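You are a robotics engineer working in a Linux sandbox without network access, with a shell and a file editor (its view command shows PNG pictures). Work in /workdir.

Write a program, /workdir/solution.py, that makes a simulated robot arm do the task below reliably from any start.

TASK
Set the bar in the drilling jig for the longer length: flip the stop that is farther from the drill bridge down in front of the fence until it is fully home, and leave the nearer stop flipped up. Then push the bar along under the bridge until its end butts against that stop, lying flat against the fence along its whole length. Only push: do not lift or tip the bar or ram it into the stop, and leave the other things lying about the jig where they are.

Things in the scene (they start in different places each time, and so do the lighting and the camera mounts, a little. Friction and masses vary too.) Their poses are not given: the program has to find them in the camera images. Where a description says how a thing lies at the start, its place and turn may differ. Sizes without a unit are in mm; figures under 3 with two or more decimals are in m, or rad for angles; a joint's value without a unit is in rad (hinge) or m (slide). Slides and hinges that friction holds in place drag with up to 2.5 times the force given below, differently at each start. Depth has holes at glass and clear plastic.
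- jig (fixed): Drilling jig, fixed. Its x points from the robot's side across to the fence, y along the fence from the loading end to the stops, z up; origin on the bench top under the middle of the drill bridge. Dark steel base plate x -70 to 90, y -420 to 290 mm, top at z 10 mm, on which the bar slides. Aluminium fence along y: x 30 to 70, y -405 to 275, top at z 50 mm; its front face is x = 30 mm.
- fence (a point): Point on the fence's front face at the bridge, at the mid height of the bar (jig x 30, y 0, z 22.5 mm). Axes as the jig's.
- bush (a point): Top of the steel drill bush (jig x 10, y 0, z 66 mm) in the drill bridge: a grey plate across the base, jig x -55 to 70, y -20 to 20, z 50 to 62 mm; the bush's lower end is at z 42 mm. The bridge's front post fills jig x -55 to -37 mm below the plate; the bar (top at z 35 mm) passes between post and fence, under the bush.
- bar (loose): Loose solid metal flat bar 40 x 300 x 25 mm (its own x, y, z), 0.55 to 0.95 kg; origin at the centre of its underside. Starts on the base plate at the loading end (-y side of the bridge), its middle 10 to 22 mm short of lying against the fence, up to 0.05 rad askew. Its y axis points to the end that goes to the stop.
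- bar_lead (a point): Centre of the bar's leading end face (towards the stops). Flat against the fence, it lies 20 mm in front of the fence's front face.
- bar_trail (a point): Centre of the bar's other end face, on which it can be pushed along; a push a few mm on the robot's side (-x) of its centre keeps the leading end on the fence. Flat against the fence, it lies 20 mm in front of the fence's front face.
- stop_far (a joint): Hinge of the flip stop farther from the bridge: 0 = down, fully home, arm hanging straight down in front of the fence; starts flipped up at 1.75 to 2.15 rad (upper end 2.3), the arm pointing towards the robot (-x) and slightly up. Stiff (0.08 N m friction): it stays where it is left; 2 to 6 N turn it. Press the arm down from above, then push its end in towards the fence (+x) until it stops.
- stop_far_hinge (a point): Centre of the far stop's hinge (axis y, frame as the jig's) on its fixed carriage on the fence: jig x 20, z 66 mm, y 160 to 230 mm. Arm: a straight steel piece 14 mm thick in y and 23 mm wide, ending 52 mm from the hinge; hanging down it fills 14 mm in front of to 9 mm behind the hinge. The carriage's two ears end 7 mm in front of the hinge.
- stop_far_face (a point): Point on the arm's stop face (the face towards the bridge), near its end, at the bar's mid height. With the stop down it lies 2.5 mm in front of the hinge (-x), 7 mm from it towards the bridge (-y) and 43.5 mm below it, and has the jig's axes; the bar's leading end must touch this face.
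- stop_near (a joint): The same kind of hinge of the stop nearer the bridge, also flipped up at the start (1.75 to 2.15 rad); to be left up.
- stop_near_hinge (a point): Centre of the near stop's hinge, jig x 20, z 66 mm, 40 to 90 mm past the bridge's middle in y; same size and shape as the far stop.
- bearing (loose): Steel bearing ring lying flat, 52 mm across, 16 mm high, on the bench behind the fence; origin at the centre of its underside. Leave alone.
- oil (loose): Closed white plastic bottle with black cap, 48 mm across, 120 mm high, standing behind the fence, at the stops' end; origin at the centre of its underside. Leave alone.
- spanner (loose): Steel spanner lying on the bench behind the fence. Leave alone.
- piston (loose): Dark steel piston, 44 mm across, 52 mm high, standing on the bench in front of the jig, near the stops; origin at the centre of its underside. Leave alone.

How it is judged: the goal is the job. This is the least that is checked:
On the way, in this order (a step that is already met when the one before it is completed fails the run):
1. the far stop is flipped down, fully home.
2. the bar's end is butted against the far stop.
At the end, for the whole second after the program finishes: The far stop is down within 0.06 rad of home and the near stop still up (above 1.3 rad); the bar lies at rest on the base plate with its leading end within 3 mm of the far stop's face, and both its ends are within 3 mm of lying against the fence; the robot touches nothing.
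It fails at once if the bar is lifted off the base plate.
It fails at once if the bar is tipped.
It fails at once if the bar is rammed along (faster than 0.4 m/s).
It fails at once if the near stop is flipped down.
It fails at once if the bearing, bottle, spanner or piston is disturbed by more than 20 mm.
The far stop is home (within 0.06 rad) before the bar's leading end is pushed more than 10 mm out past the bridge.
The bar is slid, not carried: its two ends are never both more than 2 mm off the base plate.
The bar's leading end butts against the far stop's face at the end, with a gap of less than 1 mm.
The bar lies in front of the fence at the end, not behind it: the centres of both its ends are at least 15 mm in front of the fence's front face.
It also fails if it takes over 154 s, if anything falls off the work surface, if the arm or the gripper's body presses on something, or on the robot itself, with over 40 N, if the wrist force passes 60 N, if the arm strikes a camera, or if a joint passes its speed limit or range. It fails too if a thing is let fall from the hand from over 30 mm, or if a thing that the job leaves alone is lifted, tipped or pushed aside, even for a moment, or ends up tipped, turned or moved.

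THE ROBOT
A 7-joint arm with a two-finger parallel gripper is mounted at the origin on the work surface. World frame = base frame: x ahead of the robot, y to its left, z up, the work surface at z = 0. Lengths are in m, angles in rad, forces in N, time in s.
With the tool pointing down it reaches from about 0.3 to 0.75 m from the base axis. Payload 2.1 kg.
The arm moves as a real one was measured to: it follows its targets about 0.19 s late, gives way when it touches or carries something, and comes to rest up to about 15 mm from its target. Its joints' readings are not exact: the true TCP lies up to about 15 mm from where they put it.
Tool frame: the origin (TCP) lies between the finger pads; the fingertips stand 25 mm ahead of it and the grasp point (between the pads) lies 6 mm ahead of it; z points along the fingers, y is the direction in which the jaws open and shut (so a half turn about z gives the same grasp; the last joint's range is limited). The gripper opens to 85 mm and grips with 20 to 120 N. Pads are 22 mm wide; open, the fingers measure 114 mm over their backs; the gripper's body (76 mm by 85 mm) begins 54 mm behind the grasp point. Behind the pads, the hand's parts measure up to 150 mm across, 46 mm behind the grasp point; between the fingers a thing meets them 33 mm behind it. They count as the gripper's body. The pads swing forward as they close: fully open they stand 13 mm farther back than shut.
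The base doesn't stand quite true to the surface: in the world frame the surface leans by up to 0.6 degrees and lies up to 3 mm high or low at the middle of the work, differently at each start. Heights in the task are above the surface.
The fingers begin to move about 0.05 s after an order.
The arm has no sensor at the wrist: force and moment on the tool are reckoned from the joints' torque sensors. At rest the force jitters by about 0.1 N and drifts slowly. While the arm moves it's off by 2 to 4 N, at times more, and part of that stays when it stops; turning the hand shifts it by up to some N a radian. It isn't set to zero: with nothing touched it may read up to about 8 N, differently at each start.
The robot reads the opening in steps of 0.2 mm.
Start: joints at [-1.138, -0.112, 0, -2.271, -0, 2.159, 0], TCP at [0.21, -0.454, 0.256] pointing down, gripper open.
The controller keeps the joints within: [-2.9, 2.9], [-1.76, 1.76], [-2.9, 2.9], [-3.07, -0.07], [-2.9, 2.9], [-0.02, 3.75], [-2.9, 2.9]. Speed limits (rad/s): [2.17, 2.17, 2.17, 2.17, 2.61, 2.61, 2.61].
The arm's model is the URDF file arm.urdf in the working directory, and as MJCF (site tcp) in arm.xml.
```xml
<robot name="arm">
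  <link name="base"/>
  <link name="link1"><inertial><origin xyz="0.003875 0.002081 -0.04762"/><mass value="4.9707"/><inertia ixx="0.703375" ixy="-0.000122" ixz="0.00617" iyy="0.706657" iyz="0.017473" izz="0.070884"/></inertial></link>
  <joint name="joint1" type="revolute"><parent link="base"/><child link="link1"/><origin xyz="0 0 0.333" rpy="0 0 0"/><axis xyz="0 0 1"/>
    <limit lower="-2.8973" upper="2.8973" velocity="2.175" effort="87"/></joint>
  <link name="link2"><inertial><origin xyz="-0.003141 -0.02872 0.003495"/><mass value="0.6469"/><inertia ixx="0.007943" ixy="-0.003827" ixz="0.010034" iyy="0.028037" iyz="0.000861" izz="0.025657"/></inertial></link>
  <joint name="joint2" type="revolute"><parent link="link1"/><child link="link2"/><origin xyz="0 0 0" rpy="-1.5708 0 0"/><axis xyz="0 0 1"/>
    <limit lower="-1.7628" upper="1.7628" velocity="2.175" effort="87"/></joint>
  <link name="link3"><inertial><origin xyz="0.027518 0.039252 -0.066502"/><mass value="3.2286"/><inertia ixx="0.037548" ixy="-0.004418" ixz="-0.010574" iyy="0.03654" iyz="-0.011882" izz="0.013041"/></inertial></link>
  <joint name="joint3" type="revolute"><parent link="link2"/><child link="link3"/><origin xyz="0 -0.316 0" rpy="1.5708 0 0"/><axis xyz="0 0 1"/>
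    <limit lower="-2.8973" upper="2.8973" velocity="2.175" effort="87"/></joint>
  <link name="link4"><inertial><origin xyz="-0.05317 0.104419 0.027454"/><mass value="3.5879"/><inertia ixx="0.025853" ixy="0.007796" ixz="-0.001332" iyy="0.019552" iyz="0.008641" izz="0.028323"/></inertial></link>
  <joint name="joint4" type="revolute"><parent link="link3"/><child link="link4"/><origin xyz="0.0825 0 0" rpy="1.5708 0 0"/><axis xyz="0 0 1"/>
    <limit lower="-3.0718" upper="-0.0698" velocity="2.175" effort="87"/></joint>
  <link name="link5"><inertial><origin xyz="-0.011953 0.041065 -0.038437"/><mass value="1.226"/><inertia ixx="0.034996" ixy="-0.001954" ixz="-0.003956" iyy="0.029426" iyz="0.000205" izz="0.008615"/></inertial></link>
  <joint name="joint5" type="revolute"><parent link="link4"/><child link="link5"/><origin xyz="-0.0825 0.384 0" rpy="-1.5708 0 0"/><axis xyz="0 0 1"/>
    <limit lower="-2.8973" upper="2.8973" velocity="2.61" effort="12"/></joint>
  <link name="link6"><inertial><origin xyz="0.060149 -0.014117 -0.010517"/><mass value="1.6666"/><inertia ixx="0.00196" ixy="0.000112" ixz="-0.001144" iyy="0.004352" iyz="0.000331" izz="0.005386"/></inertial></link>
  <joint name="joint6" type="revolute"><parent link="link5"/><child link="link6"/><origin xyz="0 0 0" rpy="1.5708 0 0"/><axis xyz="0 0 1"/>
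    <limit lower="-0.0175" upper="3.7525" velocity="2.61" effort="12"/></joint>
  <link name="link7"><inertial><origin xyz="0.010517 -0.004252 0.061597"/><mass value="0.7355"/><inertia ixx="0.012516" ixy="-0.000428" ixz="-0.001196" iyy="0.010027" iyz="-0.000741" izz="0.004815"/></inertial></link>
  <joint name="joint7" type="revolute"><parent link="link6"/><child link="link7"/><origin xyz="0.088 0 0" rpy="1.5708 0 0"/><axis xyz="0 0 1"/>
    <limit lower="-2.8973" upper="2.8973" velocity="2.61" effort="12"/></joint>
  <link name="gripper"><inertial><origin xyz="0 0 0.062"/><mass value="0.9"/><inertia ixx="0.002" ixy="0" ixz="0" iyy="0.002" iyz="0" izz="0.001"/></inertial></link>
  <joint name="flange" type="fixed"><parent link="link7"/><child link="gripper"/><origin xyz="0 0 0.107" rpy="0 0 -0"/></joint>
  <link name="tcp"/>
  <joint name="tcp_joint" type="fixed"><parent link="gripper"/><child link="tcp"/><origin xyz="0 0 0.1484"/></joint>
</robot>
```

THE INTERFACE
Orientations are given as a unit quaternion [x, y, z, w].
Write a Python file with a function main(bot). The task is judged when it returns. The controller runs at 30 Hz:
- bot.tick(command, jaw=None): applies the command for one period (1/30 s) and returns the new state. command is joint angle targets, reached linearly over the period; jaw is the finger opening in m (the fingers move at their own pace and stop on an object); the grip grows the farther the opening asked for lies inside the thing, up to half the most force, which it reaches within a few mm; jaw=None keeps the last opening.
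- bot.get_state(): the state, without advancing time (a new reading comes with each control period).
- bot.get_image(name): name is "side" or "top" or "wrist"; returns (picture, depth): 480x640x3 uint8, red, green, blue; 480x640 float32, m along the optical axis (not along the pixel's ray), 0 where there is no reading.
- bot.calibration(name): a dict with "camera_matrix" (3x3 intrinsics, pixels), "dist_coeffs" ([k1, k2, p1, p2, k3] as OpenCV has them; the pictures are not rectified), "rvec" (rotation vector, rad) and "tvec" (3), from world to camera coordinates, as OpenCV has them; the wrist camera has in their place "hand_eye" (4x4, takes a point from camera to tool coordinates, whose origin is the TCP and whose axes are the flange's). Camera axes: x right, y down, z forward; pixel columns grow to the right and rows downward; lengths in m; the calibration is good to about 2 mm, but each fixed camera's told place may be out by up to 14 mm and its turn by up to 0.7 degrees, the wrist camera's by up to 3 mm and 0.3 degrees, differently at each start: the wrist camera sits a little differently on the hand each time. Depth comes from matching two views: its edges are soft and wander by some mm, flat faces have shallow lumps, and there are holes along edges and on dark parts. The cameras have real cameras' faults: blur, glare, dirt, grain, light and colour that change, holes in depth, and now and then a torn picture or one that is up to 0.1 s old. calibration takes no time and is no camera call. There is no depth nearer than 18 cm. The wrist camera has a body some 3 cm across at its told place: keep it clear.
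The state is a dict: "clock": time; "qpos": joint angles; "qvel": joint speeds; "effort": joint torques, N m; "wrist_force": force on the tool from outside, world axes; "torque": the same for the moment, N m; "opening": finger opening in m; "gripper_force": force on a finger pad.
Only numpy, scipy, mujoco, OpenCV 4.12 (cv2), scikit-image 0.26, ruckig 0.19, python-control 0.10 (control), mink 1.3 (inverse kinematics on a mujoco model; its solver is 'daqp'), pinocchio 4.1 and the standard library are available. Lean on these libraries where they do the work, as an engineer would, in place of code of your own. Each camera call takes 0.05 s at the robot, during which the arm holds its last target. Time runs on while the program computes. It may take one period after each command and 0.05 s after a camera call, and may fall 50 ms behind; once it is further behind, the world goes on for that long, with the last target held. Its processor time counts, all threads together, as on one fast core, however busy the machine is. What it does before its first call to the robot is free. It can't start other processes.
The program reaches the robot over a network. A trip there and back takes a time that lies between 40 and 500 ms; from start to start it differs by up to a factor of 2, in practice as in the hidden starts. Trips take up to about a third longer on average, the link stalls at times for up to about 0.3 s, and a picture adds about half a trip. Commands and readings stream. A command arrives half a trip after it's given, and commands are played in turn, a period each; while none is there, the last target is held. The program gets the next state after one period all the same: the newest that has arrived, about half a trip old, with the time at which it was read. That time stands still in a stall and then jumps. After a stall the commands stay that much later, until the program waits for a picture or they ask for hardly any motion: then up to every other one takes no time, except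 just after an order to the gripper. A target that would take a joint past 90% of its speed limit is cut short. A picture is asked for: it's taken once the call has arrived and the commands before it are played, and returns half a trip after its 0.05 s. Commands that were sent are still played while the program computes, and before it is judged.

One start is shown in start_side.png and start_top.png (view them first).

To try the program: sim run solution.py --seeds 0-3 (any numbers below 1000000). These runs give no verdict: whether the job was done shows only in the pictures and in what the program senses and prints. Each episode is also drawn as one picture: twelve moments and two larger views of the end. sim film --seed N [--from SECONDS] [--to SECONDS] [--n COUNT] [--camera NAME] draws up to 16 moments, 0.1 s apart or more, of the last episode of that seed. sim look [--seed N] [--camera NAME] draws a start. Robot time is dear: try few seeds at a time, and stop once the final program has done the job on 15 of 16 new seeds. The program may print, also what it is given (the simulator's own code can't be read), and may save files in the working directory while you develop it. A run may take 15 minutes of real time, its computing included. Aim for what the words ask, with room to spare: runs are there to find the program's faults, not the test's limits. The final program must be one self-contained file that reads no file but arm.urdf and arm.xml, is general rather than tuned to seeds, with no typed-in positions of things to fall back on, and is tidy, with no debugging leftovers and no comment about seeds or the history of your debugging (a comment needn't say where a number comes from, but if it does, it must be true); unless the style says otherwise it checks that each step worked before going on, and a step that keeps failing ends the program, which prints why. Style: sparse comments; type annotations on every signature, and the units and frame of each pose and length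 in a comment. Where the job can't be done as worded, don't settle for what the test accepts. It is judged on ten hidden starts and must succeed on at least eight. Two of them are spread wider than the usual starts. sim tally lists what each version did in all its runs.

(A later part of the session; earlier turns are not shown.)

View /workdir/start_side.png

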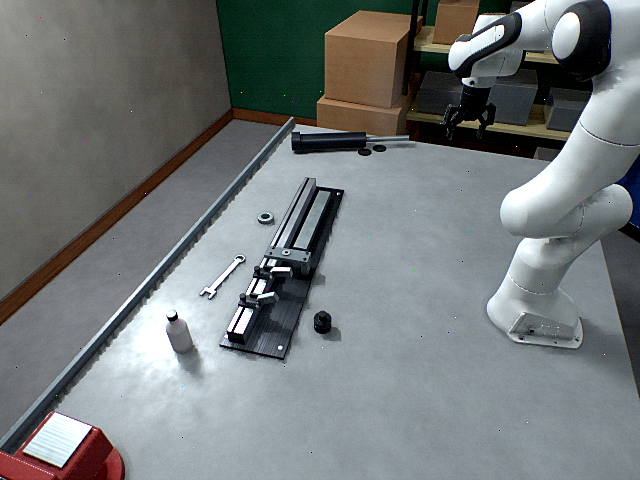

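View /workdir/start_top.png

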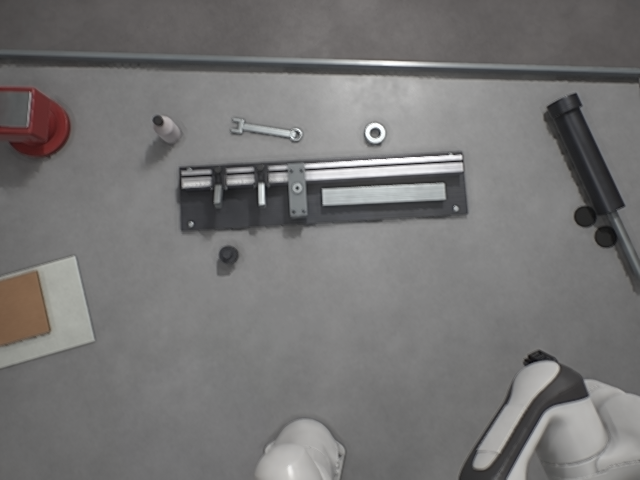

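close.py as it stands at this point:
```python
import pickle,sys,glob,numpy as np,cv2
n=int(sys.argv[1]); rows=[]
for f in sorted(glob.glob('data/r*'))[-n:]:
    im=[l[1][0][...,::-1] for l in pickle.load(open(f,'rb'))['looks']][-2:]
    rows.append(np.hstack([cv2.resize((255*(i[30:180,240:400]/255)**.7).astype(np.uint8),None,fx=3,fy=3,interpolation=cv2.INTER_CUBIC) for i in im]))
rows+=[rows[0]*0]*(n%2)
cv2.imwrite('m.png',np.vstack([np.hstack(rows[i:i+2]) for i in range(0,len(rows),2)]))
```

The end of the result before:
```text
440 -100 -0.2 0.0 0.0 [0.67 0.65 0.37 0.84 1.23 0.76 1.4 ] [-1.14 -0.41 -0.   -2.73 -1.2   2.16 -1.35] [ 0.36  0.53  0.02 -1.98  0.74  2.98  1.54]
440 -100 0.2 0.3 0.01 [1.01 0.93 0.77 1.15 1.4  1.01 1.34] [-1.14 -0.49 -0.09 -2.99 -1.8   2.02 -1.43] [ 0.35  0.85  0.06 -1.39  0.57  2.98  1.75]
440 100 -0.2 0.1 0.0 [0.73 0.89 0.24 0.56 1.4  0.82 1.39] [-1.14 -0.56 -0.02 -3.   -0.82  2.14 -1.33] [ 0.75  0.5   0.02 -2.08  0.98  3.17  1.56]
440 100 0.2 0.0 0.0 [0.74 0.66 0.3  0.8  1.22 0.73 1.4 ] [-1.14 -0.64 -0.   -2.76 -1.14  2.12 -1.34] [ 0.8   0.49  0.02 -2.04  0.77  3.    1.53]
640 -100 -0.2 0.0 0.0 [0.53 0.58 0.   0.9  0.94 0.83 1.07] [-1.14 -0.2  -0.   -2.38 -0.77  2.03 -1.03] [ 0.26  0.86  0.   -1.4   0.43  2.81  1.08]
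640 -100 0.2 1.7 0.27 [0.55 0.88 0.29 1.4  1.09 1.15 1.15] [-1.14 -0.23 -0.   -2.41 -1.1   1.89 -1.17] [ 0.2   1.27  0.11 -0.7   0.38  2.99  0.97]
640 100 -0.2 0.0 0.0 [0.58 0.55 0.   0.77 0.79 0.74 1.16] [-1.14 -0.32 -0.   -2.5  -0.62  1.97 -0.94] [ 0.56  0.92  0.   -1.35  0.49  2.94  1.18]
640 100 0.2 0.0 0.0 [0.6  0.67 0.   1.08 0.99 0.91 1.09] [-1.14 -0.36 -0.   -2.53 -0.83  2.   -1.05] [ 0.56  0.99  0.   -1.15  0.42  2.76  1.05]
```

```bash
cd /workdir; cat solution.py hooks.py > dev.py; sim run dev.py --seeds 10-13; python close.py 4; cat > plot2.py <<'E'
import pickle,sys,glob,numpy as np,matplotlib; matplotlib.use('Agg'); import matplotlib.pyplot as plt
fs=sorted(glob.glob('data/r*'))[-int(sys.argv[1]):]
fig,ax=plt.subplots(len(fs),2,figsize=(24,4*len(fs)),squeeze=False)
for a,f in zip(ax,fs):
    L=np.array(pickle.load(open(f,'rb'))['log']); t=L[:,0]
    a[0].plot(t,L[:,[1,4,3,6]]);a[0].set_ylim(-60,50);a[1].plot(t,L[:,7:10]-L[0,7:10]);a[0].grid();a[1].grid();a[0].set_title(f)
plt.tight_layout();plt.savefig('m2.png',dpi=80)
E
python plot2.py 4
```

View /workdir/m2.png

View /workdir/m.png

```text
seed 10: ran (84.54 s, 0.65 s of it while the program computed)
  peaks (forces smoothed over 0.04 s; joint_speed as a share of its limit): {'wrist_N': 18.44, 'joint_speed': 0.52}
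  printed:
    coarse 0.853 [458.   -38.     2.26] -0.08
       fit 0.918 [641, 456, 836] [-15.66  14.01  -4.91] [ 0.1   0.87 -0.18]
    5.1 look far 226.9 2.036 near 46.0 1.98 bar_y -220.0 gaps lead 10.00 trail 10.00 stop 289.88
       fit 0.964 [682, 1122, 0] [ 2.15 -7.06 -0.7 ] [-0.43 -0.47 -0.38]
    7.8 look far 226.9 2.044 near 46.0 1.98 bar_y -220.0 gaps lead 10.00 trail 10.00 stop 289.86
    19.8 back_off tip [ -3.96 226.11  25.  ] target [ 25.41 226.13  26.78]
       fit 0.964 [471, 1065, 0] [ 0.06 -0.28  0.04] [ 0.02  0.02 -0.01]
    24.6 look far 227.1 -0.013 near 46.0 1.98 bar_y -220.0 gaps lead 10.00 trail 10.00 stop 290.10
       fit 0.969 [0, 0, 5509] [ 3.31 15.91  1.26] [1.18 0.11 0.37]
    28.4 look far 227.1 -0.013 near 46.0 1.98 bar_y -187.3 gaps lead 19.00 trail 36.53 stop 257.43
       fit 0.977 [0, 925, 10534] [-1.38 -1.01  1.39] [0.14 0.06 0.08]
    31.2 look far 227.1 -0.013 near 46.0 1.98 bar_y -187.4 gaps lead 19.26 trail 37.28 stop 257.48
       fit 0.996 [0, 0, 9989] [ 2.47  0.49 -1.58] [ 0.05 -0.14 -0.12]
    33.8 look far 227.1 -0.013 near 46.0 1.98 bar_y -185.0 gaps lead 19.33 trail 37.14 stop 255.13
    44.2 back_off tip [ -19.71 -185.18   23.65] target [   8.05 -185.03   23.  ]
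       fit 0.996 [0, 0, 5982] [4.93 4.58 2.43] [ 0.42 -0.37  0.09]
    49.9 look far 227.1 -0.013 near 46.0 1.98 bar_y -182.9 gaps lead -0.75 trail -0.17 stop 252.98
    66.9 back_off tip [  5.73 -82.44  23.48] target [  5.67 -50.41  22.82]
       fit 0.948 [278, 458, 4633] [-12.15 -13.67  -3.57] [-1.31  0.77 -0.11]
    72.9 look far 226.8 -0.010 near 46.3 1.98 bar_y 70.8 gaps lead -0.20 trail -0.15 stop -0.99
    Done: far stop at -0.01 rad, near stop at 1.98 rad, bar's ends -0.2 and -0.1 mm from the fence, -1.0 mm from the stop.
    data/r1799216437333009343.pkl
seed 11: ran (83.51 s, 0.58 s of it while the program computed)
  peaks (forces smoothed over 0.04 s; joint_speed as a share of its limit): {'wrist_N': 17.61, 'joint_speed': 0.49}
  printed:
    coarse 0.861 [514.   -30.    -5.03] -0.1
       fit 0.949 [623, 395, 1090] [-32.47   2.62  -6.67] [0.15 1.61 0.43]
    5.2 look far 201.2 1.857 near 84.5 2.01 bar_y -220.0 gaps lead 10.00 trail 10.00 stop 264.23
       fit 0.956 [752, 901, 0] [ 0.56 -3.18 -0.59] [-0.36 -0.38 -0.55]
    7.8 look far 203.8 1.862 near 84.5 2.01 bar_y -220.0 gaps lead 10.00 trail 10.00 stop 266.84
    19.5 back_off tip [ -3.28 203.03  25.26] target [ 27.41 203.12  26.78]
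       fit 0.958 [479, 939, 0] [ 0.07 -0.36  0.14] [-0.02 -0.02 -0.03]
    24.3 look far 203.3 -0.003 near 84.5 2.01 bar_y -220.0 gaps lead 10.00 trail 10.00 stop 266.28
       fit 0.977 [0, 0, 5608] [ 7.07 12.81 -0.83] [1.06 0.15 0.51]
    28.0 look far 203.3 -0.003 near 84.5 2.01 bar_y -210.4 gaps lead 21.20 trail 19.44 stop 256.68
       fit 0.982 [0, 0, 10753] [-1.65  0.58  0.81] [ 0.14 -0.07  0.03]
    30.6 look far 203.3 -0.003 near 84.5 2.01 bar_y -209.9 gaps lead 20.60 trail 20.16 stop 256.14
       fit 0.996 [0, 0, 9980] [ 2.67  1.55 -1.3 ] [ 0.05 -0.1  -0.08]
    33.2 look far 203.3 -0.003 near 84.5 2.01 bar_y -207.4 gaps lead 20.69 trail 19.98 stop 253.72
    43.0 back_off tip [ -19.41 -207.31   23.94] target [   9.16 -207.44   23.  ]
       fit 0.996 [0, 0, 6008] [6.58 3.67 0.41] [ 0.46 -0.43  0.12]
    48.7 look far 203.3 -0.003 near 84.5 2.01 bar_y -206.2 gaps lead 0.78 trail -0.12 stop 252.52
    65.3 back_off tip [   7.53 -108.95   21.91] target [  7.47 -77.33  21.12]
       fit 0.948 [300, 408, 4544] [-15.59 -13.81   0.19] [-1.27  0.81 -0.18]
    71.3 look far 203.0 -0.004 near 86.7 2.01 bar_y 44.4 gaps lead -0.12 trail -0.22 stop 1.57
    Done: far stop at -0.00 rad, near stop at 2.01 rad, bar's ends -0.1 and -0.2 mm from the fence, 1.6 mm from the stop.
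    data/r1799216431421548846.pkl
seed 12: ran (86.08 s, 0.62 s of it while the program computed)
  peaks (forces smoothed over 0.04 s; joint_speed as a share of its limit): {'wrist_N': 16.18, 'joint_speed': 0.48}
  printed:
    coarse 0.862 [522.    66.    -1.89] -0.09
       fit 0.928 [673, 512, 709] [-11.08  16.8   -9.47] [ 0.44  1.89 -0.93]
    5.4 look far 220.7 1.841 near 52.0 1.79 bar_y -220.0 gaps lead 10.00 trail 10.00 stop 283.69
       fit 0.956 [733, 1162, 0] [ 3.7  -5.86  0.94] [-0.4  -0.39 -0.4 ]
    8.0 look far 220.8 1.846 near 52.0 1.79 bar_y -220.0 gaps lead 10.00 trail 10.00 stop 283.82
    20.5 back_off tip [  1.55 220.4   20.65] target [ 37.01 220.09  26.78]
       fit 0.956 [462, 1068, 0] [ 0.17 -0.03  0.1 ] [-0.01 -0.04 -0.01]
    25.2 look far 218.6 -0.008 near 52.0 1.79 bar_y -220.0 gaps lead 10.00 trail 10.00 stop 281.56
       fit 0.974 [0, 0, 4502] [-4.15 11.76 -2.21] [1.05 0.16 0.3 ]
    28.8 look far 218.6 -0.008 near 52.0 1.79 bar_y -222.6 gaps lead 23.30 trail 10.16 stop 284.19
       fit 0.972 [0, 685, 9242] [-1.08  1.46  1.44] [0.11 0.12 0.12]
    31.4 look far 218.6 -0.008 near 52.0 1.79 bar_y -223.2 gaps lead 23.51 trail 10.53 stop 284.75
       fit 0.996 [0, 0, 9341] [ 1.14  1.18 -1.42] [ 0.05 -0.23 -0.16]
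    34.1 look far 218.6 -0.008 near 52.0 1.79 bar_y -221.3 gaps lead 23.34 trail 10.44 stop 282.82
    44.5 back_off tip [ -15.19 -220.67   23.62] target [  11.   -221.26   23.  ]
       fit 0.996 [0, 0, 6068] [1.49 5.39 0.46] [ 0.54 -0.36  0.04]
    50.1 look far 218.6 -0.008 near 52.0 1.79 bar_y -220.0 gaps lead -0.11 trail 0.14 stop 281.52
    68.1 back_off tip [  0.41 -88.45  21.45] target [  0.72 -56.49  21.01]
       fit 0.942 [326, 474, 4618] [ -1.35 -15.99   0.49] [-1.34  0.68 -0.01]
    74.0 look far 220.2 -0.009 near 50.8 1.79 bar_y 62.1 gaps lead 0.15 trail -0.11 stop 1.04
    Done: far stop at -0.01 rad, near stop at 1.79 rad, bar's ends 0.1 and -0.1 mm from the fence, 1.0 mm from the stop.
    data/r1799216436961685737.pkl
seed 13: ran (91.42 s, 0.62 s of it while the program computed)
  peaks (forces smoothed over 0.04 s; joint_speed as a share of its limit): {'wrist_N': 17.06, 'joint_speed': 0.51}
  printed:
    coarse 0.851 [614.    38.    11.12] -0.06
       fit 0.919 [616, 411, 691] [ 2.83 20.98  4.43] [ 0.07  1.04 -0.4 ]
    5.9 look far 229.4 1.919 near 88.8 1.78 bar_y -220.0 gaps lead 10.00 trail 10.00 stop 292.35
       fit 0.958 [738, 1110, 0] [ 2.5  -6.18 -0.3 ] [-0.42 -0.37 -0.42]
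    8.9 look far 230.3 1.929 near 88.8 1.78 bar_y -220.0 gaps lead 10.00 trail 10.00 stop 293.28
    21.3 back_off tip [ -1.06 229.5   22.08] target [ 33.81 229.56  26.78]
       fit 0.953 [449, 1026, 0] [ 0.03 -0.2  -0.01] [-0.01  0.02 -0.03]
    26.2 look far 230.3 0.001 near 88.8 1.78 bar_y -220.0 gaps lead 10.00 trail 10.00 stop 293.27
       fit 0.978 [0, 0, 5255] [ 0.79 11.16  0.93] [0.97 0.06 0.4 ]
    30.2 look far 230.3 0.001 near 88.8 1.78 bar_y -251.0 gaps lead 4.95 trail 21.06 stop 324.29
       fit 0.969 [0, 62, 7621] [-0.39  0.63  0.34] [ 0.13  0.04 -0.04]
    33.1 look far 230.3 0.001 near 88.8 1.78 bar_y -250.9 gaps lead 5.78 trail 21.51 stop 324.13
       fit 0.996 [0, 0, 9416] [ 2.17  2.06 -0.58] [ 0.11 -0.22 -0.05]
    36.1 look far 230.3 0.001 near 88.8 1.78 bar_y -249.5 gaps lead 5.72 trail 21.46 stop 322.74
    46.7 back_off tip [ -17.81 -249.76   23.35] target [  13.1  -249.47   23.  ]
       fit 0.992 [0, 0, 5922] [4.22 4.25 1.47] [ 0.46 -0.48  0.14]
    52.6 look far 230.3 0.001 near 88.8 1.78 bar_y -247.0 gaps lead 0.68 trail -0.02 stop 320.22
    71.7 back_off tip [  4.16 -81.54  23.55] target [  4.17 -47.85  22.91]
       fit 0.944 [287, 459, 4732] [ -9.76 -13.66  -2.18] [-1.3   0.87 -0.13]
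    77.9 look far 229.8 -0.018 near 88.7 1.79 bar_y 71.8 gaps lead 0.20 trail -0.22 stop 1.02
    Done: far stop at -0.02 rad, near stop at 1.79 rad, bar's ends 0.2 and -0.2 mm from the fence, 1.0 mm from the stop.
    data/r1799216445832002503.pkl
seed 10 drawn, picture: /workdir/pics/film_10_10.png
seed 11 drawn, picture: /workdir/pics/film_10_11.png
seed 12 drawn, picture: /workdir/pics/film_10_12.png
seed 13 drawn, picture: /workdir/pics/film_10_13.png
4 run
```

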